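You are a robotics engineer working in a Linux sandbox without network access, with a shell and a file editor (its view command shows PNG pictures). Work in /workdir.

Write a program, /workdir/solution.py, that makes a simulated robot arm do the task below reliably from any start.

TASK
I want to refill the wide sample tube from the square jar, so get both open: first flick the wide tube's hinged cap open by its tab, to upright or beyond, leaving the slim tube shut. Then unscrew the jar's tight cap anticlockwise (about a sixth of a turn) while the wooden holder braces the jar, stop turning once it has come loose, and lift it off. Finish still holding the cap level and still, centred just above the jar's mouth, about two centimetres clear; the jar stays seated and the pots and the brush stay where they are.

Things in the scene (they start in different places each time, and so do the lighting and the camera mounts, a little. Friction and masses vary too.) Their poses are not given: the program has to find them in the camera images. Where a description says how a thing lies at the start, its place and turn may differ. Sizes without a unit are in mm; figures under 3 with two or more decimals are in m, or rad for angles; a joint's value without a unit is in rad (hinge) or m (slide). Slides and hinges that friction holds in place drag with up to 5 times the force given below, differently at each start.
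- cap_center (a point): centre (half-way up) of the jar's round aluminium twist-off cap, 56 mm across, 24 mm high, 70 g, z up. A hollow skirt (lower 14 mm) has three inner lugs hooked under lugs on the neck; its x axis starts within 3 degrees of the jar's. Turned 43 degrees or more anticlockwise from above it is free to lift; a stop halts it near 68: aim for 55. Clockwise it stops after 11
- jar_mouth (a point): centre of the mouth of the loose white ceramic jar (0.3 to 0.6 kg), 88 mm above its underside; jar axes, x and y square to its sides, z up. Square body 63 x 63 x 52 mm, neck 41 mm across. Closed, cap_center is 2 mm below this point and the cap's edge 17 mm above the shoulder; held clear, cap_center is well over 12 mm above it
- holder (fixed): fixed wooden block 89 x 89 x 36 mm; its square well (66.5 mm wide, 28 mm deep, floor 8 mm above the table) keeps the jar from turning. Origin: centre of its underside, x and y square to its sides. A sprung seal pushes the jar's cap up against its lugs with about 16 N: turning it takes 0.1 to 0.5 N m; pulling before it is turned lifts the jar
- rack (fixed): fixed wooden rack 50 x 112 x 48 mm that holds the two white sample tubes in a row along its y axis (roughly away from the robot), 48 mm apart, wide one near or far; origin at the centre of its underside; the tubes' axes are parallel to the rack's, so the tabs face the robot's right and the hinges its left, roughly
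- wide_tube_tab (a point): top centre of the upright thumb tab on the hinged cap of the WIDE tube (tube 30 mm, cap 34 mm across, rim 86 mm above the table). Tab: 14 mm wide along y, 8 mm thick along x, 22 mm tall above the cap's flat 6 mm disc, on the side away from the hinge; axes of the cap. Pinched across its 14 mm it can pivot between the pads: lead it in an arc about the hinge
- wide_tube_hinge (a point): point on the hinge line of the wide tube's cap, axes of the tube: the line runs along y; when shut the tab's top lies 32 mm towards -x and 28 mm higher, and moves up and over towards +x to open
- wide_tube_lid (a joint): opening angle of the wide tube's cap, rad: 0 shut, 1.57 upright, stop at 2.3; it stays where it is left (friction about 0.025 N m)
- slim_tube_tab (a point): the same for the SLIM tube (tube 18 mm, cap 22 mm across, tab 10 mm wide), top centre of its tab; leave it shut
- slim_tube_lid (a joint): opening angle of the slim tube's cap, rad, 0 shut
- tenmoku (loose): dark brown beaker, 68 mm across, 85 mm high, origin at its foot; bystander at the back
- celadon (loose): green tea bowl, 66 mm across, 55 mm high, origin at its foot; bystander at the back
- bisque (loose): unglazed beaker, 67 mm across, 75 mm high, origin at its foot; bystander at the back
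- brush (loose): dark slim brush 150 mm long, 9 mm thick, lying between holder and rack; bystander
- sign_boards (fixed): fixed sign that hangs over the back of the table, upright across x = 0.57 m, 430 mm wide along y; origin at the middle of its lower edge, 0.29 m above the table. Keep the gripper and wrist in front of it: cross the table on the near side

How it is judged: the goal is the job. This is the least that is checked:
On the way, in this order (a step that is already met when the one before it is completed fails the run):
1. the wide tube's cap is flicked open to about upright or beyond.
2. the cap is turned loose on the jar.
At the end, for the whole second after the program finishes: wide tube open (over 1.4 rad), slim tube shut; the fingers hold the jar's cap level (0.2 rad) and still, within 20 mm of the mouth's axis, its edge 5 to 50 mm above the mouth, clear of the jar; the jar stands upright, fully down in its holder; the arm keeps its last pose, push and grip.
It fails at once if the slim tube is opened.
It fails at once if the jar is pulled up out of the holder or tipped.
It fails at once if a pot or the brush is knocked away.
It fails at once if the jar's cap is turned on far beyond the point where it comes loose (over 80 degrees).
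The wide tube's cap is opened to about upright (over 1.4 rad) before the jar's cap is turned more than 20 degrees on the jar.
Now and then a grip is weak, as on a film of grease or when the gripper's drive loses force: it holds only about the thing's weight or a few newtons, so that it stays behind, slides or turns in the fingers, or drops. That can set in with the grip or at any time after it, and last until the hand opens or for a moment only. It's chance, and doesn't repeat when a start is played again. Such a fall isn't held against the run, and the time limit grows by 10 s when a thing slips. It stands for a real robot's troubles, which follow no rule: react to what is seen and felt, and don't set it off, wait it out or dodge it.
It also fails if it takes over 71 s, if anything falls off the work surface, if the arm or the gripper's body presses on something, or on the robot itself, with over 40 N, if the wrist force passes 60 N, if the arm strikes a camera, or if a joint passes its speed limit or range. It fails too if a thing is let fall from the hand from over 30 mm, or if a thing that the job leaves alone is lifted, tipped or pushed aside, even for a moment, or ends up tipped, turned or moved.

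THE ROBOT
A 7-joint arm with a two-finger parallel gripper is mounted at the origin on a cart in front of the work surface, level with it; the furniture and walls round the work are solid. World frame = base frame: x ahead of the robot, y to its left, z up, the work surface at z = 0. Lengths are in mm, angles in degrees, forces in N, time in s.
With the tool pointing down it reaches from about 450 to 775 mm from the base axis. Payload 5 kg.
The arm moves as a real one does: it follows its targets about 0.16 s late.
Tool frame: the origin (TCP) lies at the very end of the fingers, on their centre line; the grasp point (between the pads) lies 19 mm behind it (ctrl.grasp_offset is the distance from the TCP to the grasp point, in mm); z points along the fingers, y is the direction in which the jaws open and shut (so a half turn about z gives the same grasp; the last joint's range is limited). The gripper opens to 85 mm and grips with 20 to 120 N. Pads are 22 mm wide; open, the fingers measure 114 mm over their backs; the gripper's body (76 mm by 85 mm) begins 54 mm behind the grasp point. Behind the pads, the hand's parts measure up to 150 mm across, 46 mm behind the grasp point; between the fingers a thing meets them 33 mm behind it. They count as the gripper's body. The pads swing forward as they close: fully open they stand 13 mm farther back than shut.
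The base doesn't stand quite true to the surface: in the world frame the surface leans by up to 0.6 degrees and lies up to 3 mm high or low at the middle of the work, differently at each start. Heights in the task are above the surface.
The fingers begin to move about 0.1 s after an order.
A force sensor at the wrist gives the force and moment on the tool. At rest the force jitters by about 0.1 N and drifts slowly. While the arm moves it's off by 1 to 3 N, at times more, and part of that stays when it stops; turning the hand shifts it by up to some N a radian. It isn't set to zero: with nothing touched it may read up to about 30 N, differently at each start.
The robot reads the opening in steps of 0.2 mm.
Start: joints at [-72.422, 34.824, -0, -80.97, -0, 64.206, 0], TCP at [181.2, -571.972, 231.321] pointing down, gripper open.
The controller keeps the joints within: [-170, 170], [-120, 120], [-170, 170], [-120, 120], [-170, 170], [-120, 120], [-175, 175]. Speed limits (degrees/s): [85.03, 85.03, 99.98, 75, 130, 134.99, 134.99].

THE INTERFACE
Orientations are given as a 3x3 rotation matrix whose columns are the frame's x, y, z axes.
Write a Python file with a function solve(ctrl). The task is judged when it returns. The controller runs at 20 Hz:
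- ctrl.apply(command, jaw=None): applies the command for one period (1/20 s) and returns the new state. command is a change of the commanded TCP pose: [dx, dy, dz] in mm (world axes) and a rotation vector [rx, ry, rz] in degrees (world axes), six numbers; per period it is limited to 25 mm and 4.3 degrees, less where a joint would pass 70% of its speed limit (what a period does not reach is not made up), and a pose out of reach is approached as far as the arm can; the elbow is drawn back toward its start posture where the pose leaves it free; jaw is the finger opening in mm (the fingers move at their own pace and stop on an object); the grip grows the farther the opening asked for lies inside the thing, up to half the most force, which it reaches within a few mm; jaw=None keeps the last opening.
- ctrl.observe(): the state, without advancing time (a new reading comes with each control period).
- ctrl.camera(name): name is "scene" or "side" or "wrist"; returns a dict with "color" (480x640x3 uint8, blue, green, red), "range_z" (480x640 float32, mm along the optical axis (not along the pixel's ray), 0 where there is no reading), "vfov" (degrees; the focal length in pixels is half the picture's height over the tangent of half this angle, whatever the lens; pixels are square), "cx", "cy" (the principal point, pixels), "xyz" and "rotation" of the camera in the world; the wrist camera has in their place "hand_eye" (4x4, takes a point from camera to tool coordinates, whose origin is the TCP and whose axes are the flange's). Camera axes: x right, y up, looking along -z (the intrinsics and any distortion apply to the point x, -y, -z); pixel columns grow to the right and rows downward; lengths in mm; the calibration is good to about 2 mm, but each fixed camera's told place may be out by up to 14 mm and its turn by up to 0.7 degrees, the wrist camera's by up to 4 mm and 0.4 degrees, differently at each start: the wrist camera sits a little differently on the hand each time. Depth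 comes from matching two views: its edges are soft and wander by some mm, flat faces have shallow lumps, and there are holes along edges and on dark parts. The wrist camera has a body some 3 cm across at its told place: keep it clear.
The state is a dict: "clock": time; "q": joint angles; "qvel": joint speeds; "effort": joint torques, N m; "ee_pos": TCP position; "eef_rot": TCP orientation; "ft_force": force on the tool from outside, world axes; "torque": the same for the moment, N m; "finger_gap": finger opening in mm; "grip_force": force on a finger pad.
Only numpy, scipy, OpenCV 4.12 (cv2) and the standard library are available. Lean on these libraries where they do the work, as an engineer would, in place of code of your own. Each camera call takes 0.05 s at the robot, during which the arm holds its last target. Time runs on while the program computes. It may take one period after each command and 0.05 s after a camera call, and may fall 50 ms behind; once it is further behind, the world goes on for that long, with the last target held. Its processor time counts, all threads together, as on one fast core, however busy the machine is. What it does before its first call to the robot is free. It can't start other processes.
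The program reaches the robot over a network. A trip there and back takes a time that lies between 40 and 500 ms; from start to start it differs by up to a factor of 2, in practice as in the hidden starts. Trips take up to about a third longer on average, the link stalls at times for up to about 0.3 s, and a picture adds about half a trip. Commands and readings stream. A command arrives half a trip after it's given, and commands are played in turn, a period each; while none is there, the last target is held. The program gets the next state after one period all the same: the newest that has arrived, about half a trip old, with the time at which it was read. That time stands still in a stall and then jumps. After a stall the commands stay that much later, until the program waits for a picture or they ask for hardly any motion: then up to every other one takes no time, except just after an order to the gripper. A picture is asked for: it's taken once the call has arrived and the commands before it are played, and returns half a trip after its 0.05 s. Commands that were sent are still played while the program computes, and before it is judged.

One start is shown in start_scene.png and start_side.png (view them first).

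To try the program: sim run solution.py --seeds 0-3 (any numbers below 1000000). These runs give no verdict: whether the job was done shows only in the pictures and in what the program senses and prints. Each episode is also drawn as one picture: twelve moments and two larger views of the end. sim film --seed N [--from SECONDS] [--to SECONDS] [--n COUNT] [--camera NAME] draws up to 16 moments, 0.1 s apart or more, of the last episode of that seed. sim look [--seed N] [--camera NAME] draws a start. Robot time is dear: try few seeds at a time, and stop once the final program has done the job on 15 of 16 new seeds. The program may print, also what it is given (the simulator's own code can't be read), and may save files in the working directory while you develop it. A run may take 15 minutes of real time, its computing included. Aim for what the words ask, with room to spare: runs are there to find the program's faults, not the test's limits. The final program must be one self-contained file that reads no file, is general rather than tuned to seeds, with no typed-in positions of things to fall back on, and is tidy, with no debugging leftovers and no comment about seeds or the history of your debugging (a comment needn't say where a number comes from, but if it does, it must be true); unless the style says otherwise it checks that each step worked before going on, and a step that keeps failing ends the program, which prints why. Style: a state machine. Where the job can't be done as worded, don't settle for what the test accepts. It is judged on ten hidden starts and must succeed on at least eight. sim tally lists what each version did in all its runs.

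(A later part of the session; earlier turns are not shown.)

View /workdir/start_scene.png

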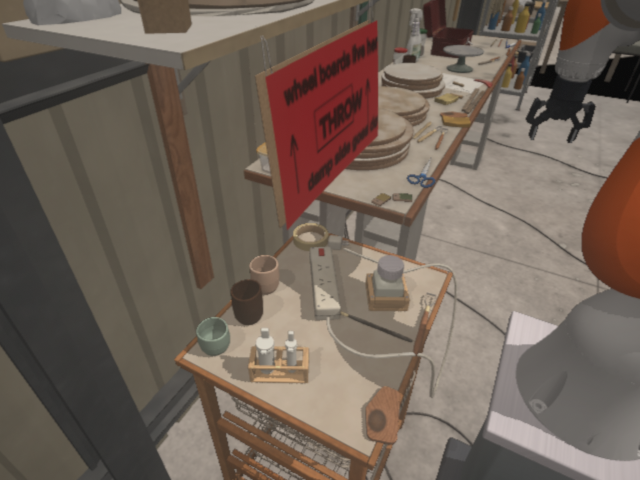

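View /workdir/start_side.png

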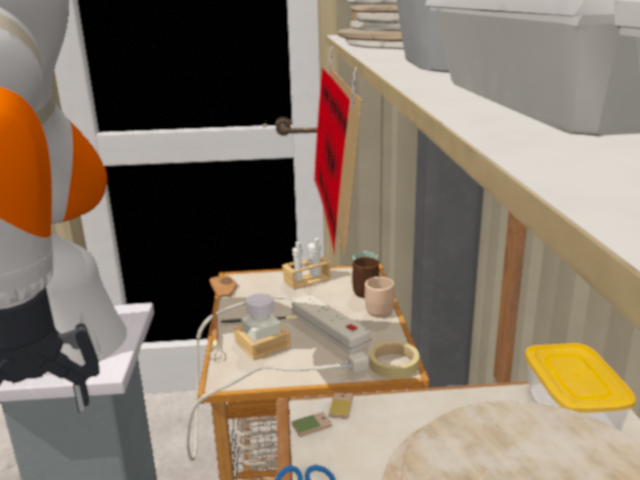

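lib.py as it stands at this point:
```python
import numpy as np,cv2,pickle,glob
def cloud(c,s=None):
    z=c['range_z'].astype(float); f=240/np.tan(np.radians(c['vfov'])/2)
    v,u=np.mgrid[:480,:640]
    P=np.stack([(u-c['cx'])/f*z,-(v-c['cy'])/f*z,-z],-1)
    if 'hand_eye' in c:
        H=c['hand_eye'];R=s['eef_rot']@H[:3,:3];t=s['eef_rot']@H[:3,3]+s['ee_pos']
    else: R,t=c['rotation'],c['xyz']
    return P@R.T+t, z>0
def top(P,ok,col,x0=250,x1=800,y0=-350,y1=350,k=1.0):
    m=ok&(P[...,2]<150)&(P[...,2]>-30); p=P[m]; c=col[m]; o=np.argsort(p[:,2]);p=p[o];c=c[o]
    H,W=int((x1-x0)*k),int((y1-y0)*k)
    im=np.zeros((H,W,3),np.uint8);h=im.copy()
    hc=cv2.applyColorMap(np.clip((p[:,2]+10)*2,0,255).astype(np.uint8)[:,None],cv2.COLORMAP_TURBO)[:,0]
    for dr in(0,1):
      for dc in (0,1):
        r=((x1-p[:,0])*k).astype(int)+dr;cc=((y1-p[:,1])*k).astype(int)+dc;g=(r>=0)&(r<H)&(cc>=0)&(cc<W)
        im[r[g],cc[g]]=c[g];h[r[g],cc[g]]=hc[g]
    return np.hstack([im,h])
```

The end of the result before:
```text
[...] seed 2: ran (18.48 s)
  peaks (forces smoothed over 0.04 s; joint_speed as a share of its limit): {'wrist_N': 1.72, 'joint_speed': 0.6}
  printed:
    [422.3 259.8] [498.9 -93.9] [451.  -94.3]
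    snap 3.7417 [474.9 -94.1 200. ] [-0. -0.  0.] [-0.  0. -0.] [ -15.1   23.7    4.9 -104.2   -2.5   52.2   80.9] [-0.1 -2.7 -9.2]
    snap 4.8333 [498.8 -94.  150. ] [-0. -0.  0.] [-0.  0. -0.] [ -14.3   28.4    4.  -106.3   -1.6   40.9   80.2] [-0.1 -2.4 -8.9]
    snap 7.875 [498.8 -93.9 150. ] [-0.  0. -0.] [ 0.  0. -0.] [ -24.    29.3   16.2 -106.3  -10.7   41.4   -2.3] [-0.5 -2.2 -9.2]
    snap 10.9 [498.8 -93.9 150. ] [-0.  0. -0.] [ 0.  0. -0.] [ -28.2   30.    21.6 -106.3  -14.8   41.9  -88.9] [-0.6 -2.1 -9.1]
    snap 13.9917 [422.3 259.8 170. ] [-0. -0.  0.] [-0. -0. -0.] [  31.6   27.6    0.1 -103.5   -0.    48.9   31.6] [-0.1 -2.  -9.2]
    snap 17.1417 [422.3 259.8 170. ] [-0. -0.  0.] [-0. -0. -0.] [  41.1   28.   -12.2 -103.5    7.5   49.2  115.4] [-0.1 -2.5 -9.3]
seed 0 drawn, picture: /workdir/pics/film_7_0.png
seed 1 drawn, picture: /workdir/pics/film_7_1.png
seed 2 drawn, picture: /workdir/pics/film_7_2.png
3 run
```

```bash
cd /workdir; ls d; python3 -c "
from lib import *
for j,f in enumerate(sorted(glob.glob('d/w*'))):
    d=pickle.load(open(f,'rb'));rows=[]
    for c,s in d[1:]:
        P,ok=cloud(c,s);hc=cv2.applyColorMap(np.clip((P[...,2]+10)*1.9,0,255).astype(np.uint8),cv2.COLORMAP_TURBO);hc[~ok]=0
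        rows.append(np.vstack([c['color'],hc]))
    cv2.imwrite('t%d.png'%j,np.vstack([np.hstack(rows[:3]),np.hstack(rows[3:])]))
"
```

View /workdir/t0.png

View /workdir/t1.png

```text
g1799217049794767171.pkl
g1799217049875506499.pkl
g1799217049921817912.pkl
g1799217049951324953.pkl
w410_166.pkl
w422_259.pkl
```

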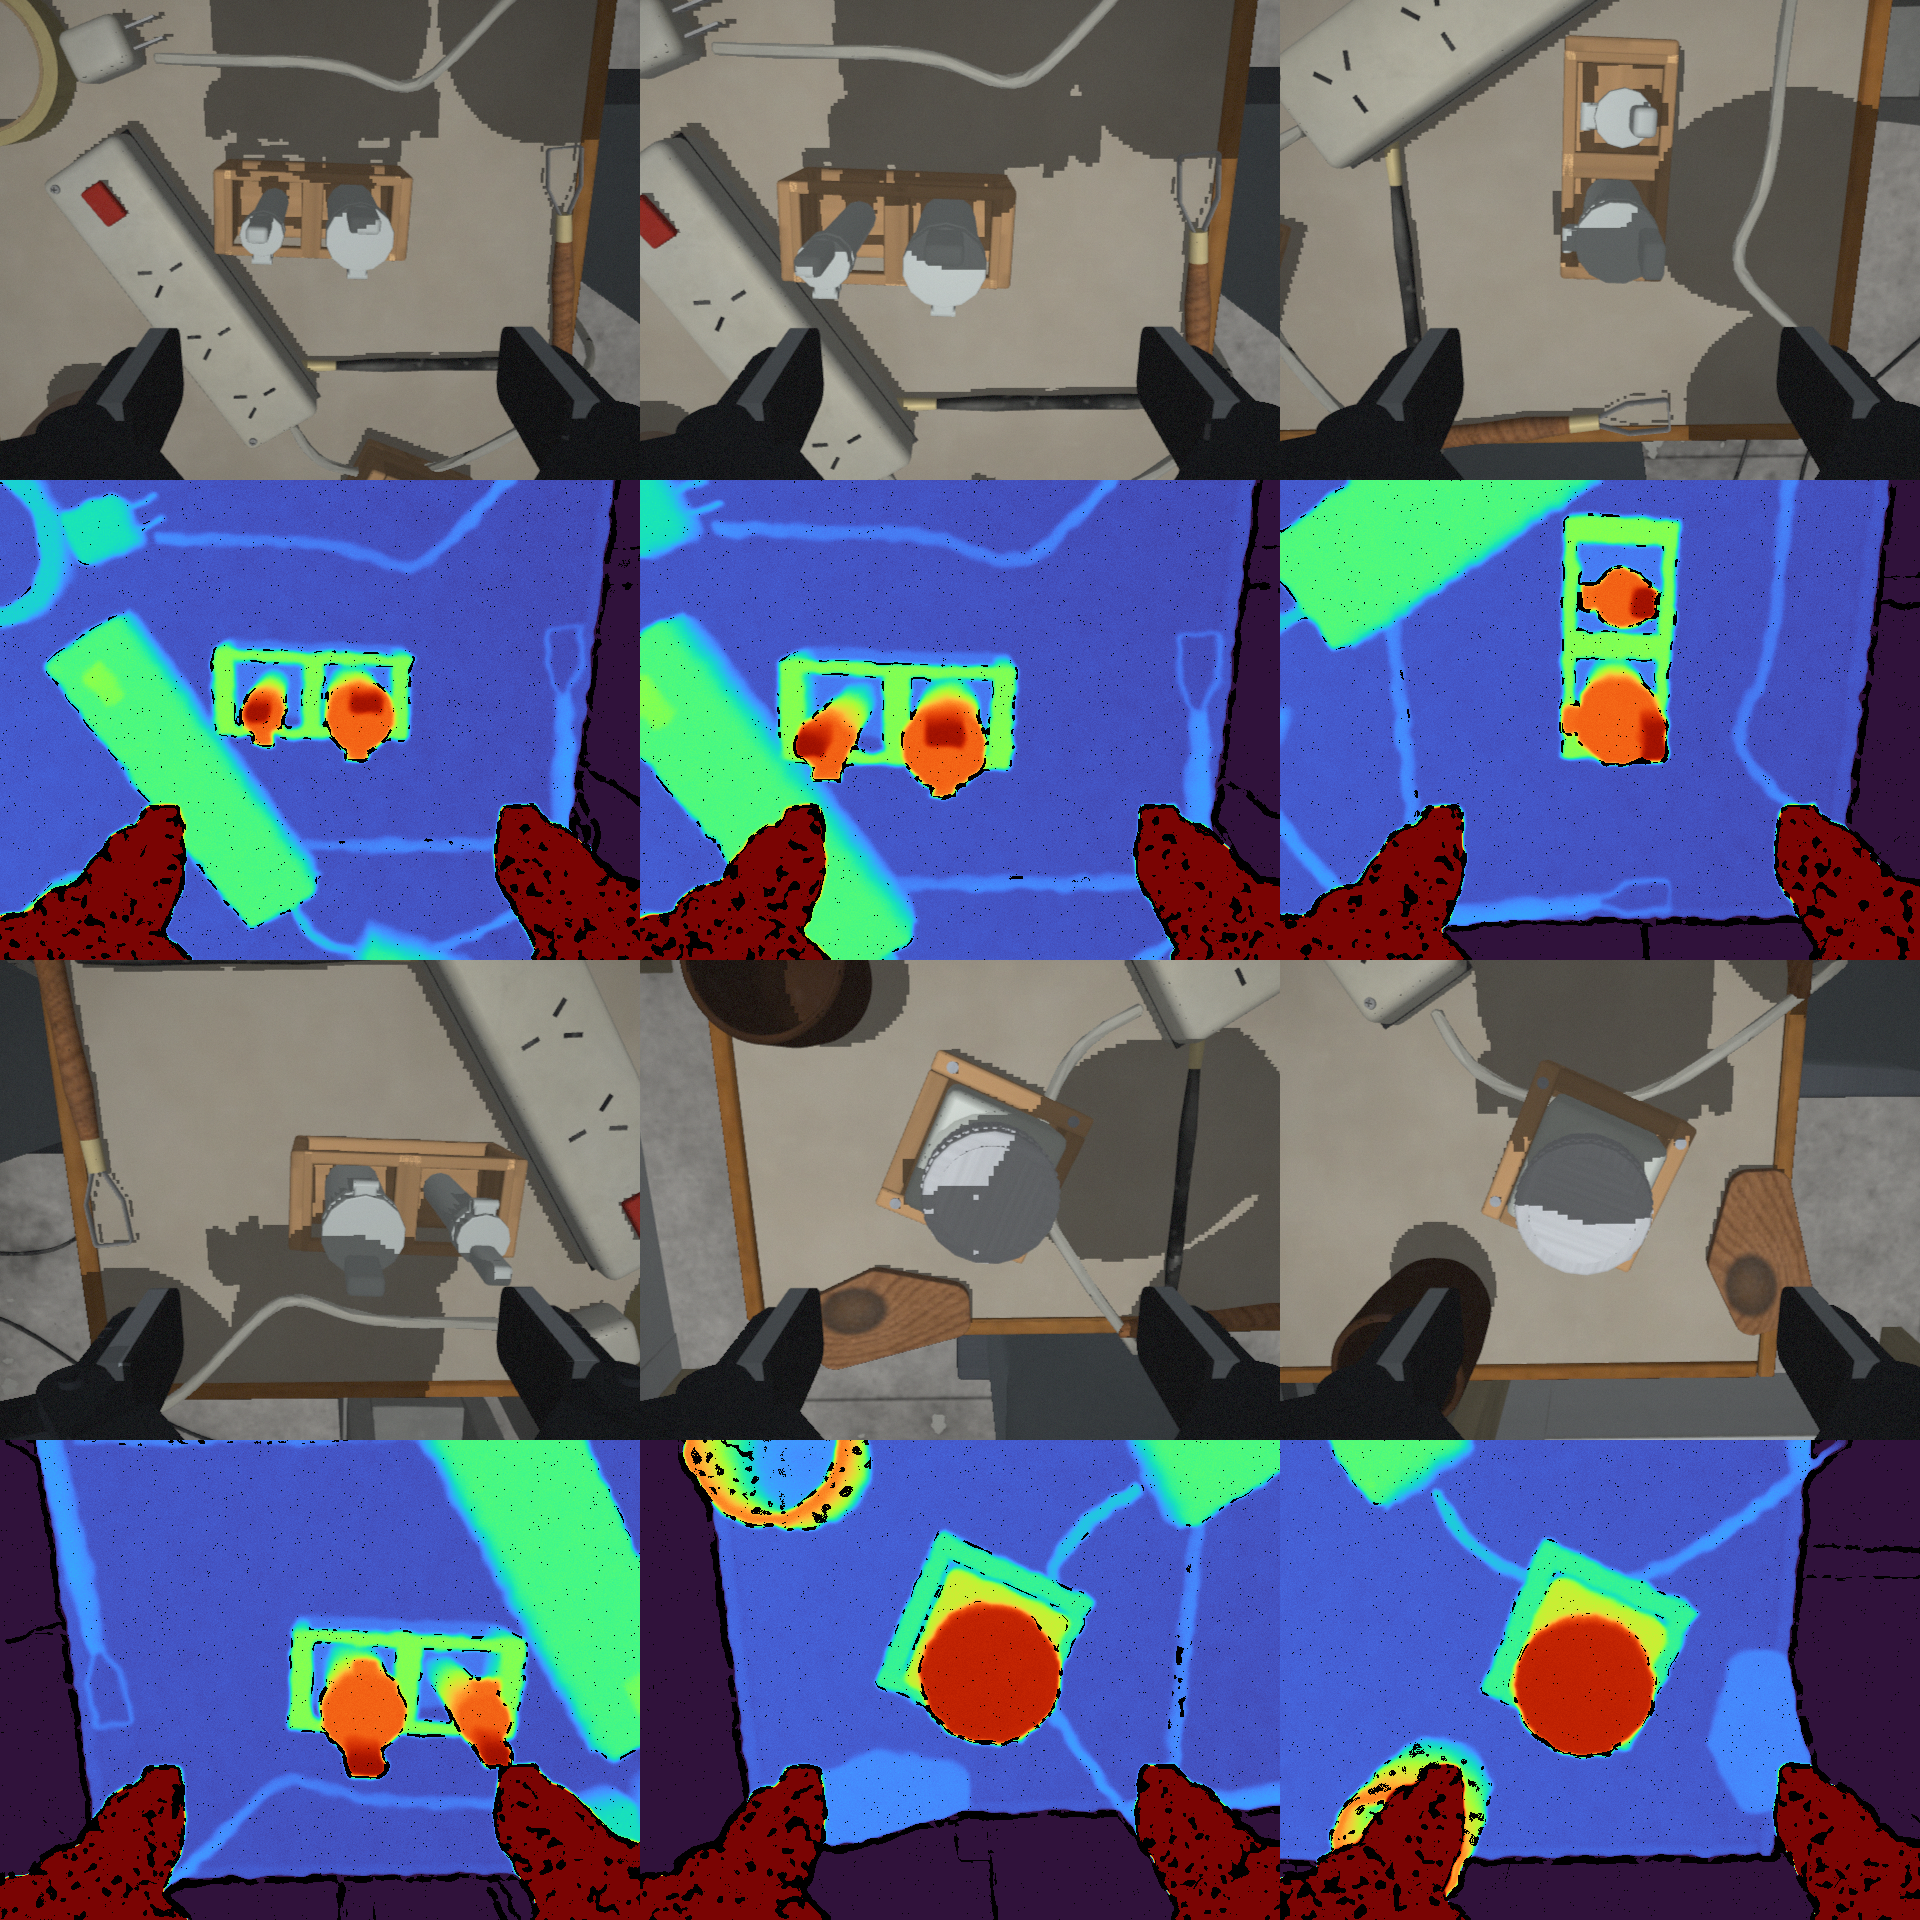

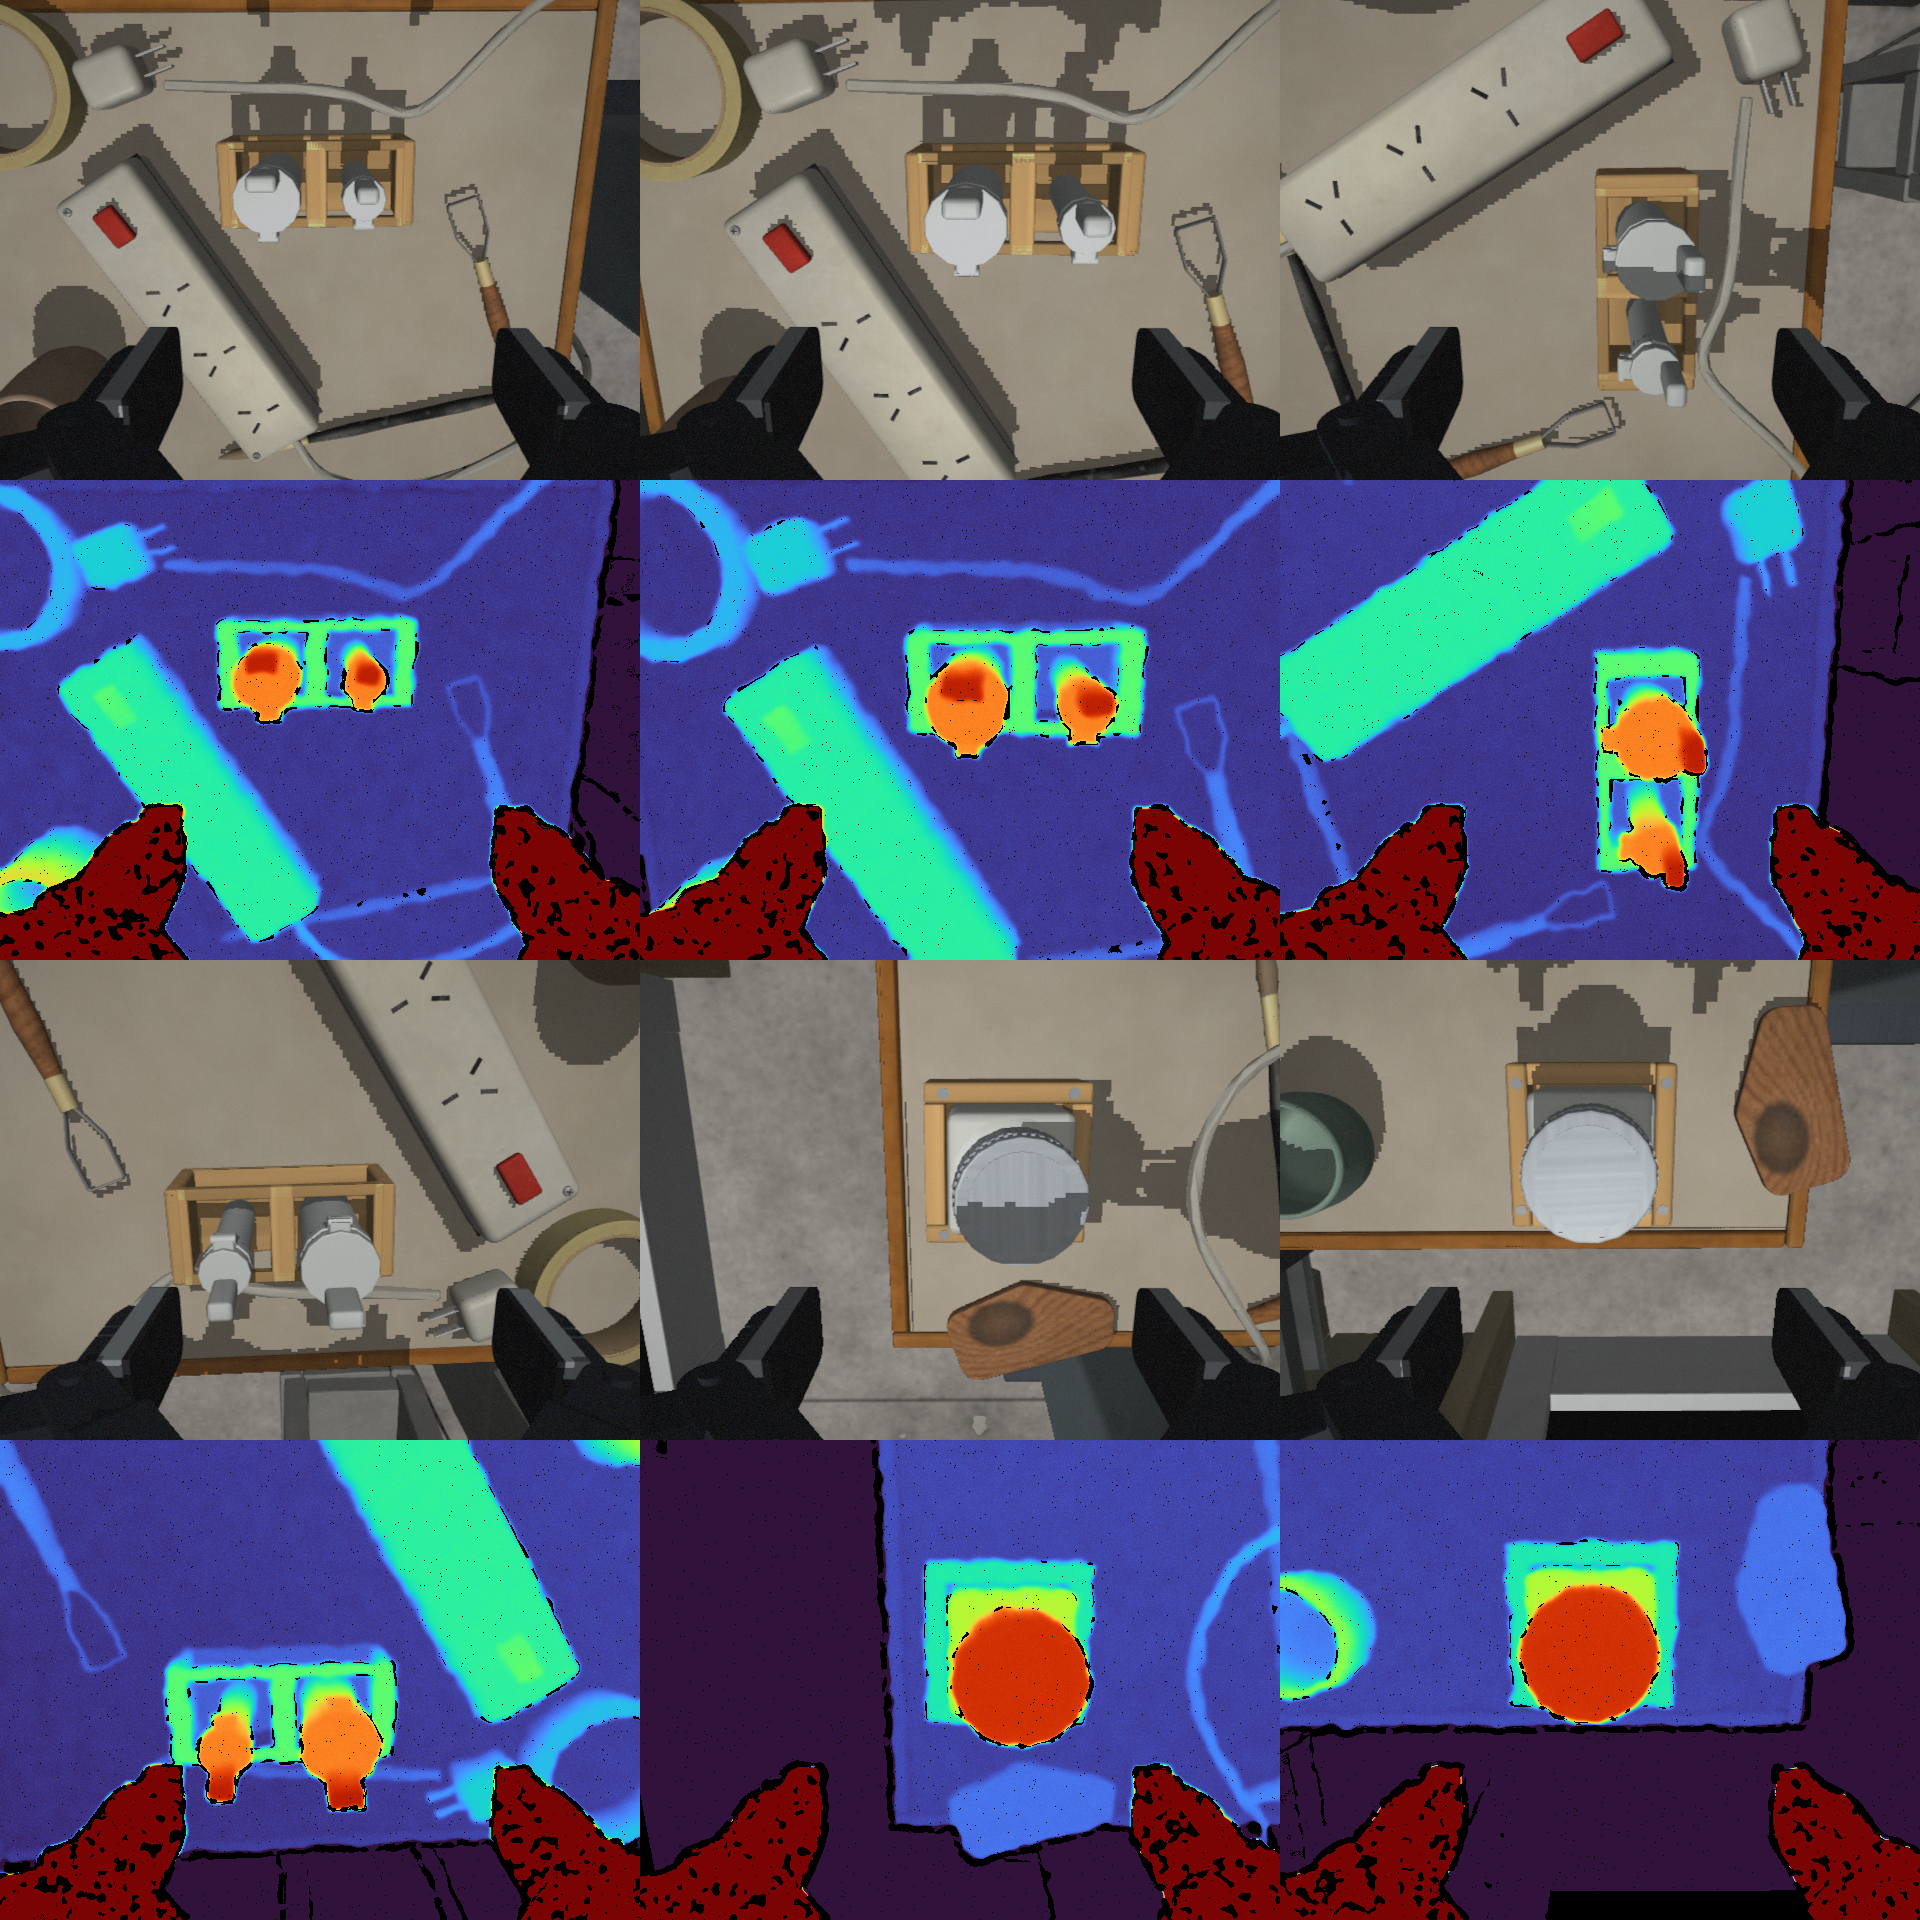

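```bash
cd /workdir; cat > an.py <<'E'
from lib import *
from scipy import ndimage
np.set_printoptions(precision=1,suppress=True,linewidth=160)
def plane(P,ok):
    p=P[ok&(abs(P[...,2])<15)][::20];A=np.c_[p[:,:2],np.ones(len(p))];k=np.abs(p[:,2]-np.median(p[:,2]))<3
    for i in range(4):
        w=np.linalg.lstsq(A[k],p[k,2],rcond=None)[0];k=abs(A@w-p[:,2])<1
    return w
def blobs(m,n0):
    L,n=ndimage.label(m);return [L==i for i in range(1,n+1) if (L==i).sum()>n0]
for f in sorted(glob.glob('d/w*')):
    d=pickle.load(open(f,'rb'))
    for i,(c,s) in enumerate(d[1:]):
        P,ok=cloud(c,s);w=plane(P,ok);h=P[...,2]-P[...,:2]@w[:2]-w[2]
        print(i,'plane',np.degrees(w[:2]).round(2).tolist(),(w@[450,0,1]).round(1))
        for lo,hi in (((110,120),(89,95),(45,51)) if i<4 else ((103,112),(33,39))):
            for b in blobs(ok&(h>lo)&(h<hi),200):
                r=cv2.minAreaRect(P[b][:,:2].astype(np.float32))
                print('   ',lo,b.sum(),P[b].mean(0),np.median(h[b]).round(1),np.array(r[0]),np.array(r[1]),round(r[2],1))
print()
for f in sorted(glob.glob('d/w*')):
    d=pickle.load(open(f,'rb'))
    for i,(c,s) in enumerate(d):
        P,ok=cloud(c,dict(eef_rot=np.eye(3),ee_pos=np.zeros(3)))
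        for sg in (1,-1):
            m=ok&(P[...,2]<-8)&(P[...,2]>-40)&(P[...,1]*sg>0);p=P[m]
            k=(p[:,2]>-35)&(p[:,2]<-20)
            a=k&(abs(p[:,1])>44)&(abs(p[:,1])<48)&(p[:,0]>5);b=k&(abs(p[:,0])<6)
            print(np.array([np.median(p[a,0]),np.median(p[b,1]),np.percentile(p[(p[:,0]>5),2],97)]),end=' ')
        print()
E
python3 an.py
```

```text
0 plane [0.37, 0.15] 2.4
    110 464 [457.4 -89.5 116.3] 114.6 [457.  -88.7] [13.7  7.7] 1.3
    110 347 [505.7 -85.5 116.5] 114.4 [506.1 -84.8] [10.6  8.6] 6.8
    89 2298 [459.6 -73.5  95.4] 93.5 [457.9 -76.5] [32.6 34.2] 40.1
    89 575 [503.6 -75.7  95. ] 92.8 [505.8 -76.3] [25.8 16.4] 76.4
    45 4982 [487.2 -82.3  51.3] 49.2 [482.5 -77.3] [ 51.4 111.7] 88.2
    45 1040 [600.7 -84.5  51.1] 48.1 [601.3 -83.4] [16.8 24.3] 39.2
1 plane [0.38, 0.2] 2.5
    110 820 [457.  -88.6 116.7] 115.0 [457.2 -87.5] [ 9.7 13.4] 88.2
    110 559 [504.5 -84.6 116.8] 114.7 [505.3 -83.6] [ 9.1 10.3] 89.0
    89 3366 [458.5 -73.3  95.6] 93.5 [458.1 -75.6] [32.7 33.2] 40.1
    89 1171 [501.9 -75.2  95.5] 93.2 [503.9 -74.8] [27.4 16. ] 75.0
    45 7379 [481.1 -82.7  51.5] 49.3 [482.3 -76.2] [ 51.4 112.6] 87.9
    45 1146 [597.3 -82.4  51. ] 47.9 [600.3 -83.1] [15.5 26.1] 26.0
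2 plane [0.1, 0.41] 2.9
    110 525 [505.2 -86.5 117.2] 115.2 [505.1 -86.8] [8.9 7.2] 0.6
    110 730 [458.2 -91.3 116.8] 115.0 [457.1 -91.8] [15.   7.7] 0.5
    89 1820 [506.2 -77.3  95.7] 93.4 [506.1 -77.6] [22.8 20. ] 80.1
    89 4669 [459.4 -76.3  95.7] 93.5 [458.3 -78.7] [34.3 32.6] 49.2
    45 7345 [503.7 -80.6  51.5] 49.3 [494.5 -80.7] [50.  86.3] 87.5
    45 286 [432.  -59.3  51.8] 49.6 [432.8 -60.6] [12.1 12.6] 8.4
3 plane [-0.1, 0.12] 2.6
    110 481 [507.8 -86.7 116.4] 114.6 [509.3 -87.9] [ 8.6 11.2] 79.0
    110 683 [460.7 -90.2 116.6] 114.7 [461.2 -91.7] [ 9.8 13. ] 85.7
    89 4517 [461.6 -75.7  95.8] 93.6 [461.6 -78.9] [32.8 33.3] 44.6
    89 1776 [508.7 -77.4  95.3] 93.2 [509.4 -80. ] [19.3 26.1] 22.5
    45 6531 [482.3 -72.8  51.4] 49.3 [486.  -80.7] [ 50.5 111.9] 87.8
    45 330 [596.8 -84.4  49.2] 47.1 [596.6 -86.3] [ 6.7 19.9] 9.2
4 plane [0.1, 0.47] 2.4
    103 13900 [422.5 158.7 111.8] 108.3 [420.2 158.5] [56.1 53.8] 39.1
    33 744 [498.6  65.9  39.5] 36.7 [498.   64.2] [52.8 19.4] 56.1
    33 231 [505.1 276.5  40.8] 36.0 [504.7 276.4] [21.3  2.8] 13.4
    33 6083 [441.7 166.5  40.8] 37.3 [419.7 158.8] [88.5 88.5] 66.3
5 plane [0.37, 0.2] 3.3
    103 13787 [420.5 159.7 111.8] 108.3 [420.6 162.2] [53.9 56.4] 20.1
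    33 645 [502.6  72.   40.4] 36.7 [503.9  72.7] [55.6  7.6] 26.7
    33 6742 [424.3 139.4  40.7] 37.3 [420.7 161.4] [88.6 88.8] 66.4
    33 325 [493.8 228.   40.3] 35.9 [493.8 230.5] [10.3 44.8] 46.0
0 plane [-0.02, 0.14] -2.8
    110 480 [ 504.9 -122.   111.2] 114.8 [ 505.5 -121.4] [13.3  8.4] 2.6
    110 323 [ 457.2 -116.5  111.2] 114.8 [ 456.9 -116.1] [8.1 9.7] 82.0
    89 2313 [ 504.1 -106.3   90.2] 93.4 [ 505.4 -108.8] [34.8 30.2] 52.5
    89 677 [ 458.2 -106.1   89.8] 93.2 [ 457.7 -107.9] [23.4 19.9] 58.1
    45 4994 [ 477.8 -113.7   45.9] 49.2 [ 481.2 -109. ] [113.2  50.2] 1.0
    45 1007 [599.1 -84.9  44.6] 47.7 [599.9 -83.8] [15.8 26.7] 30.4
    45 371 [646.   12.5  45.2] 48.0 [647.9  13.2] [ 8.2 42.7] 82.5
1 plane [-0.01, 0.2] -2.8
    110 826 [ 504.8 -121.4  111.3] 115.0 [ 505.5 -120.4] [14.1  9.1] 3.3
    110 587 [ 457.9 -116.5  111.1] 114.8 [ 457.3 -115.6] [10.7  7.9] 1.9
    89 3474 [ 503.9 -106.    90.2] 93.6 [ 504.8 -108.6] [33.3 32.7] 48.3
    89 1178 [ 460.1 -106.5   89.8] 93.3 [ 458.  -107.4] [17.8 26. ] 19.1
    45 7735 [ 477.  -113.7   45.9] 49.3 [ 480.8 -108.7] [112.2  50.3] 1.1
    45 1194 [599.5 -83.9  44.7] 47.9 [600.1 -82.9] [16.6 24.7] 38.0
2 plane [0.3, 0.01] -3.2
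    110 633 [ 504.8 -124.4  111.5] 115.0 [ 503.8 -124.9] [14.   7.4] 10.0
    110 401 [ 457.8 -118.9  110.9] 114.7 [ 456.  -119.2] [12.1  6.2] 2.4
    89 4242 [ 505.4 -109.9   90.3] 93.5 [ 503.4 -112.5] [33.1 33.5] 40.5
    89 1435 [ 458.1 -110.5   89.8] 93.3 [ 457.6 -110.5] [20.9 21.9] 65.7
    45 1610 [599.5 -88.2  45.4] 47.9 [599.8 -87.7] [14.6 25.1] 33.1
    45 2743 [ 527.  -112.3   46.1] 49.2 [ 517.3 -112.9] [38.6 49.7] 1.8
    45 1456 [457.4 -94.2  45.7] 49.2 [457.8 -99.2] [19.  69.1] 90.0
    45 777 [ 454.  -135.    45.4] 49.0 [ 450.8 -135.2] [51.2  9.8] 3.4
3 plane [0.49, 0.27] -2.6
    110 434 [ 461.1 -119.6  111.1] 114.7 [ 460.7 -120.8] [10.   8.6] 79.9
    110 586 [ 508.  -124.7  111.4] 114.6 [ 508.6 -126.4] [12.2  9.6] 3.7
    89 4101 [ 508.1 -110.3   90.6] 93.4 [ 508.2 -114.1] [32.8 35.5] 43.2
    89 1717 [ 460.8 -111.    90. ] 93.3 [ 460.5 -111.9] [25.  19.9] 84.9
    45 1291 [603.5 -88.5  46. ] 47.8 [604.6 -89.4] [14.8 27.6] 36.9
    45 6666 [ 481.5 -108.4   46.1] 49.3 [ 484.6 -115.1] [111.9  51.1] 0.4
4 plane [0.3, 0.12] -0.9
    103 13283 [431.3 239.  107.7] 108.3 [429.1 238.2] [55.5 54.7] 46.4
    33 6511 [449.2 249.3  36.5] 37.1 [429.2 237.8] [88.6 89.1] 89.7
5 plane [0.02, 0.29] -1.9
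    103 13557 [430.3 240.5 107.4] 108.3 [430.3 242.3] [54.8 54.2] 32.8
    33 6476 [426.3 225.3  36.3] 37.3 [430.2 242.7] [89.4 88.7] 0.1
    33 658 [561.9 235.1  35.3] 36.0 [567.  237.1] [22.6 60.6] 25.6

[  8.9  44.9 -20.5] [  8.7 -40.6 -19.3] 
[  8.7  44.7 -18.9] [  8.5 -40.8 -19.3] 
[  8.8  44.9 -18.7] [  8.3 -40.6 -19.9] 
[  8.7  44.7 -18.7] [  8.4 -40.7 -19.8] 
[  8.8  44.7 -18.9] [  8.6 -40.8 -19.3] 
[  8.9  44.9 -18.8] [  8.5 -40.7 -18.9] 
[  8.9  44.9 -18.7] [  8.7 -40.7 -18.5] 
[  7.7  44.  -18.1] [  8.1 -41.8 -18.1] 
[  7.6  44.1 -18.9] [  8.1 -41.9 -17.3] 
[  7.8  44.  -18.2] [  8.1 -41.7 -18.8] 
[  7.8  43.7 -18.2] [  8.1 -41.8 -17.3] 
[  7.8  44.1 -18.1] [  7.9 -41.6 -17.5] 
[  7.6  44.  -18.2] [  7.8 -41.6 -17.6] 
[  7.8  43.9 -18.5] [  8.1 -41.8 -17.5]
```

```bash
cd /workdir; cat > core.py <<'E'
"""Open the wide sample tube, then unscrew the jar's cap and hold it above the jar.

A state machine: each state does one step, checks it and returns the next state.
Lengths are in mm, angles in degrees, forces in N, moments in N m.
"""
from collections import Counter

import cv2
import numpy as np
from scipy import ndimage
from scipy.spatial.transform import Rotation

PERIOD = 0.05
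UP = np.array([0.0, 0.0, 1.0])

# Hand and arm
JAW_OPEN = 85.0
PAD_HALF_WIDTH = 11.0
WRIST_TO_TCP = 299.0
WRIST_MAX_X = 476.0        # keeps the wrist in front of the sign
TRAVEL_X = 450.0           # the table is crossed on its near side
TRAVEL_Z = 170.0           # above every thing, with the knuckles below the sign

# Tubes; (x, z) pairs are in the lid's frame, from the hinge
TUBE_SPACING = 48.0
TAB_STAGGER = 6.0          # the wide tab stands this much farther out than the slim one
TAB_HEIGHT = 114.0
DISC_HEIGHT = 92.0
TAB_WIDTH = 14.0
TAB_TOP = np.array([-32.0, 28.0])
TAB_PIVOT = np.array([-32.0, 22.5])
PINCH_DEPTH = 5.5          # fingertips below the pivot
PINCH_SHIFT = 2.0          # pads towards the hinge side, clear of the rising disc
TAB_JAW_OPEN = 32.0
LID_TARGET = 105.0
LID_OPEN = 90.0

# Jar
CAP_RADIUS = 28.0
CAP_TOP_HEIGHT = 107.0
CAP_GRIP_DEPTH = 26.0      # TCP below the cap's top


class Failure(Exception):
    """The job cannot go on."""


def turn(axis, degrees):
    return Rotation.from_rotvec(np.radians(degrees) * np.asarray(axis, float)).as_matrix()


def pointing_down(yaw):
    return turn(UP, yaw) @ np.diag([1.0, -1.0, -1.0])


def leaning(yaw, x, away=(1.0, 0.0, 0.0)):
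    """Tool pointing down, leant against `away` just enough to spare the sign at TCP `x`."""
    lean = np.arcsin(max(0.0, x - WRIST_MAX_X) / (WRIST_TO_TCP * away[0]))
    return turn(np.cross(away, UP), np.degrees(lean)) @ pointing_down(yaw)


def camera_points(shot):
    """Points in the camera's frame, one per pixel; NaN where there is no reading."""
    depth = np.where(shot["range_z"] > 0, shot["range_z"], np.nan).astype(np.float32)
    rows, cols = np.indices(depth.shape, dtype=np.float32)
    focal = depth.shape[0] / 2 / np.tan(np.radians(shot["vfov"]) / 2)
    return np.dstack([(cols - shot["cx"]) / focal * depth,
                      (shot["cy"] - rows) / focal * depth, -depth])


def heights(points, on_table, tolerance):
    """Height of each point over the plane that fits most of the points marked `on_table`."""
    sample = points[on_table][::15]
    if len(sample) < 100:
        raise Failure("the table is not in view")
    design = np.c_[sample[:, :2], np.ones(len(sample))]
    inliers = np.abs(sample[:, 2] - np.median(sample[:, 2])) < 2 * tolerance
    for _ in range(4):
        plane = np.linalg.lstsq(design[inliers], sample[inliers, 2], rcond=None)[0]
        inliers = np.abs(design @ plane - sample[:, 2]) < tolerance
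    return points[..., 2] - points[..., :2] @ plane[:2] - plane[2]


def blobs(mask, least):
    """Masks of the connected regions of at least `least` pixels, largest first."""
    labels, _ = ndimage.label(mask, np.ones((3, 3)))
    sizes = np.bincount(labels.ravel())[1:]
    return [labels == i + 1 for i in np.argsort(-sizes) if sizes[i] >= least]


def within(points, centre, radius):
    return np.hypot(points[..., 0] - centre[0], points[..., 1] - centre[1]) < radius


def find_roughly(shot):
    """(jar, rack) as xy from a fixed camera, or None: they are the tall pale things."""
    points = camera_points(shot) @ shot["rotation"].T + shot["xyz"]
    x, y, z = np.moveaxis(points, -1, 0)
    in_reach = (x > 300) & (x < 720) & (np.abs(y) < 350)
    height = heights(points, in_reach & (np.abs(z) < 30), 3.0)
    colour = shot["color"].astype(np.float32)
    table = np.median(colour[in_reach & (np.abs(height) < 3)], axis=0)
    blue, red = colour[..., 0] / table[0], colour[..., 2] / table[2]
    tall = in_reach & (height > 75) & (height < 135) & (blue > red) & (blue > 0.4)
    if not tall.any():
        return None
    xy, height = points[tall][:, :2], height[tall]
    cells = tuple(((xy - xy.min(axis=0)) // 4).astype(int).T)
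    grid = np.zeros(np.max(cells, axis=1) + 1, bool)
    grid[cells] = True
    groups = [g for g in (b[cells] for b in blobs(grid, 2)) if g.sum() >= 12]
    if len(groups) < 3:
        return None
    jar = np.median(xy[max(groups, key=lambda g: np.sum(height[g] > 98))], axis=0)
    others = [(np.median(xy[g], axis=0), np.sum(height[g] > 85)) for g in groups]
    others = [o for o in others if np.linalg.norm(o[0] - jar) > 80]
    pairs = [(min(n, m), (a + b) / 2) for i, (a, n) in enumerate(others) for b, m in others[:i]
             if abs(np.linalg.norm(a - b) - TUBE_SPACING) < 14]
    return (jar, max(pairs, key=lambda p: p[0])[1]) if pairs else None


def camera_error(in_tool):
    """Sideways error of the wrist camera's told place, from its view of the open fingers."""
    x, y, z = np.moveaxis(in_tool, -1, 0)
    edges, faces = [], []
    for side in (1, -1):
        pad = (z > -35) & (z < -20) & (side * y > 30) & (side * y < 60)
        face = pad & (np.abs(x) < 5)
        if face.sum() < 30:
            return None
        faces.append(np.median(y[face]))
        edge = pad & (x > 4) & (np.abs(side * (y - faces[-1]) - 4) < 2)
        if edge.sum() < 15:
            return None
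        edges.append(np.median(x[edge]))
    error = np.array([np.mean(edges) - PAD_HALF_WIDTH, np.mean(faces), 0.0])
    return error if np.linalg.norm(error) < 7 else None


class Tube:
    """The wide tube's hinge, with the rack's axes."""

    def __init__(self, tab_top, away):
        self.away = away                       # along the hinge, away from the robot
        self.over = np.cross(UP, away)         # from the tab towards the hinge
        self.yaw = np.degrees(np.arctan2(away[1], away[0]))
        self.hinge = tab_top - TAB_TOP[0] * self.over - TAB_TOP[1] * UP

    def lid_axes(self, angle):
        """Rows: the lid's x and z axes when it is open by `angle`."""
        return np.array([self.over, UP]) @ turn(self.away, -angle).T

    def pivot(self, angle):
        return self.hinge + TAB_PIVOT @ self.lid_axes(angle)

    def lid_angle(self, points):
        """The opening angle at which the tab and disc explain the most points, or None."""
        p = points[within(points, self.hinge, 55)] - self.hinge
        p = p[(np.abs(p @ self.away) < 6) & (p[:, 2] > 2) & (p[:, 2] < 55)]
        angles = np.arange(0.0, 134.0, 2.0)
        scores = []
        for angle in angles:
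            q = p @ self.lid_axes(angle).T
            gaps = []
            for centre, half in (((-32, 14), (4, 14)), ((-19, 3), (17, 3))):
                d = np.abs(q - centre) - half
                gaps.append(np.linalg.norm(np.maximum(d, 0), axis=1) + np.minimum(d.max(axis=1), 0))
            scores.append(np.exp(-(np.minimum(*gaps) / 2.5) ** 2).sum())
        return angles[np.argmax(scores)] if max(scores) > 150 else None


def find_tube(points, rack):
    """The wide tube from a wrist view of the rack with both lids shut, or None."""
    height = heights(points, np.abs(points[..., 2]) < 15, 1.5)
    near = within(points, rack, 70)
    tabs = []
    for blob in blobs(near & (np.abs(height - TAB_HEIGHT) < 5), 80)[:2]:
        centre = cv2.minAreaRect(points[blob][:, :2].astype(np.float32))[0]
        disc = within(points, centre, 28) & (np.abs(height - DISC_HEIGHT) < 4)
        tabs.append((disc.sum(), np.r_[centre, np.percentile(points[blob][:, 2], 70)]))
    if len(tabs) < 2:
        return None
    (slim_area, slim), (wide_area, wide) = sorted(tabs, key=lambda t: t[0])
    row = (wide - slim)[:2]
    if abs(np.linalg.norm(row) - TUBE_SPACING) > 4 or wide_area < 1.4 * slim_area:
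        return None
    sense = np.sign(row[0])
    yaw = np.arctan2(sense * row[1], sense * row[0]) + sense * np.arctan2(TAB_STAGGER, TUBE_SPACING)
    return Tube(wide, np.array([np.cos(yaw), np.sin(yaw), 0.0]))


class Arm:
    """Keeps track of the commanded pose and streams smooth moves to it."""

    def __init__(self, ctrl):
        self.ctrl = ctrl
        self.state = ctrl.observe()
        self.pos = np.array(self.state["ee_pos"], float)
        self.rot = np.array(self.state["eef_rot"], float)

    def step(self, pos, rot, jaw=None):
        spin = Rotation.from_matrix(rot @ self.rot.T).as_rotvec(degrees=True)
        self.state = self.ctrl.apply(np.r_[pos - self.pos, spin], jaw)
        self.pos, self.rot = np.array(pos, float), rot

    def hold(self, periods, jaw=None):
        for _ in range(periods):
            self.step(self.pos, self.rot, jaw)

    def follow(self, pose_at, seconds, jaw=None):
        """Run through pose_at(0..1), easing in and out."""
        count = int(np.ceil(max(seconds, 0.3) / PERIOD))
        for i in range(1, count + 1):
            self.step(*pose_at((1 - np.cos(np.pi * i / count)) / 2), jaw)

    def move(self, pos, rot, speed=180.0, spin=40.0, jaw=None):
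        start, start_rot = self.pos, self.rot
        swing = Rotation.from_matrix(rot @ start_rot.T).as_rotvec()
        seconds = max(np.linalg.norm(pos - start) / speed, np.degrees(np.linalg.norm(swing)) / spin)
        self.follow(lambda u: (start + u * (pos - start),
                               Rotation.from_rotvec(u * swing).as_matrix() @ start_rot), seconds, jaw)
E
cat > exp.py <<'E'

import pickle
np.set_printoptions(precision=2,suppress=True,linewidth=160)
class Spy:
    def __init__(s,c): s.c=c;s.log=[];s.pics=[];s.tag='';s.cmd=np.zeros(3)
    def observe(s): return s.c.observe()
    def apply(s,cmd,jaw=None):
        st=s.c.apply(cmd,jaw);s.cmd=s.cmd+cmd[:3];s.log.append((s.tag,s.cmd,jaw,st));return st
    def camera(s,n):
        c=s.c.camera(n);s.pics.append((s.tag,n,c,s.c.observe()));return c
def solve(ctrl):
    c=Spy(ctrl);a=Arm(c)
    jar,rack=find_roughly(c.camera('scene'));print(jar,rack)
    try: go(c,a,jar,rack)
    finally: pickle.dump((c.log,c.pics),open('d/e%d_%d.pkl'%tuple(jar),'wb'))
def go(c,a,jar,rack):
    err=[None]
    def look():
        a.hold(10);sh=c.camera('wrist');s=c.observe();H=sh['hand_eye'];p=camera_points(sh)@H[:3,:3].T+H[:3,3]
        if err[0] is None: err[0]=camera_error(p);print('err',err[0])
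        return (p-err[0])@s['eef_rot'].T+s['ee_pos']
    a.move(np.array([450,-200,190.]),pointing_down(-90),speed=250)
    p=np.r_[min(rack[0],500),rack[1],160];a.move(p,leaning(-90,p[0]));c.tag='look'
    P=look();t=find_tube(P,rack);print('tube',t.hinge,t.yaw,t.lid_angle(P))
    R=leaning(t.yaw-90,max(t.pivot(0)[0],t.pivot(105)[0]),t.away);print('lean',np.degrees(np.arccos(-R[2,2])))
    tcp=lambda an:t.pivot(an)+PINCH_DEPTH*R[:,2]+PINCH_SHIFT*t.over
    a.move(tcp(0)-30*R[:,2],R,jaw=32,speed=80);a.hold(5);c.tag='down';a.move(tcp(0),R,speed=50);a.hold(10)
    c.tag='close'
    for j in (18,16,15,14,13.5,13,12.5,12): a.hold(8,j)
    a.hold(6);c.camera('wrist')
    c.tag='swing';a.follow(lambda u:(tcp(105*u),R),3.5);a.hold(10);c.camera('wrist')
    c.tag='release';a.hold(12,32);a.move(a.pos-35*R[:,2],R,speed=60)
    p=t.hinge*[1,1,0]+[0,0,165]-10*t.over;p[0]=min(p[0],500);a.move(p,leaning(t.yaw-90,p[0]),speed=80);P=look();print('lid',t.lid_angle(P))
    c.tag='tojar';a.move(np.r_[450,a.pos[1],170],pointing_down(-80),jaw=85)
    a.move(np.r_[min(jar[0],460),jar[1],160],pointing_down(-29));P=look()
    h=heights(P,abs(P[...,2])<15,1.5);b=blobs(within(P,jar,70)&(abs(h-107)<3.5),2000)[0]
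    (cx,cy),r=cv2.minEnclosingCircle(P[b][:,:2].astype(np.float32));top=np.median(P[b][:,2]);print('cap',cx,cy,r,top)
    g=np.array([cx,cy,top-26]);R=pointing_down(-29)
    a.move(g+[0,0,35],R,speed=80);a.move(g,R,speed=50);c.tag='atcap';look()
    c.tag='grip';a.hold(10,60);a.hold(15,45);look()
    c.tag='turn';a.follow(lambda u:(g,turn(UP,58*u)@R),3.5);look()
    c.tag='lift';a.move(g+[0,0,4],a.rot,speed=10);look();a.move(g+[0,0,34],a.rot,speed=25);look()
E
cat core.py exp.py > e1.py; sim run e1.py --seeds 1-2
```

```text
seed 1: ran (31.92 s, 0.06 s of it while the program computed)
  peaks (forces smoothed over 0.04 s; joint_speed as a share of its limit): {'wrist_N': 20.56, 'joint_speed': 0.6}
  printed:
    [ 448.07 -128.93] [499.08 155.96]
    err [-1.08 -2.1   0.  ]
    tube [516.05 175.54  88.02] 2.600283485576084 0.0
    lean 7.986777273329125
    lid 98.0
    cap 442.2888488769531 -148.83168029785156 28.76106834411621 109.60330494004029
seed 2: ran (31.63 s, 0.06 s of it while the program computed)
  peaks (forces smoothed over 0.04 s; joint_speed as a share of its limit): {'wrist_N': 22.84, 'joint_speed': 0.47}
  printed:
    [421.9  260.75] [476.4  -93.19]
    err [-3.2   1.03  0.  ]
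    tube [505.77 -91.62  84.41] 1.5891607146903688 0.0
    lean 5.888060523439432
    lid 98.0
    cap 432.3839416503906 239.84921264648438 28.3889102935791 107.86961419747631
seed 1 drawn, picture: /workdir/pics/film_9_1.png
seed 2 drawn, picture: /workdir/pics/film_9_2.png
2 run
```

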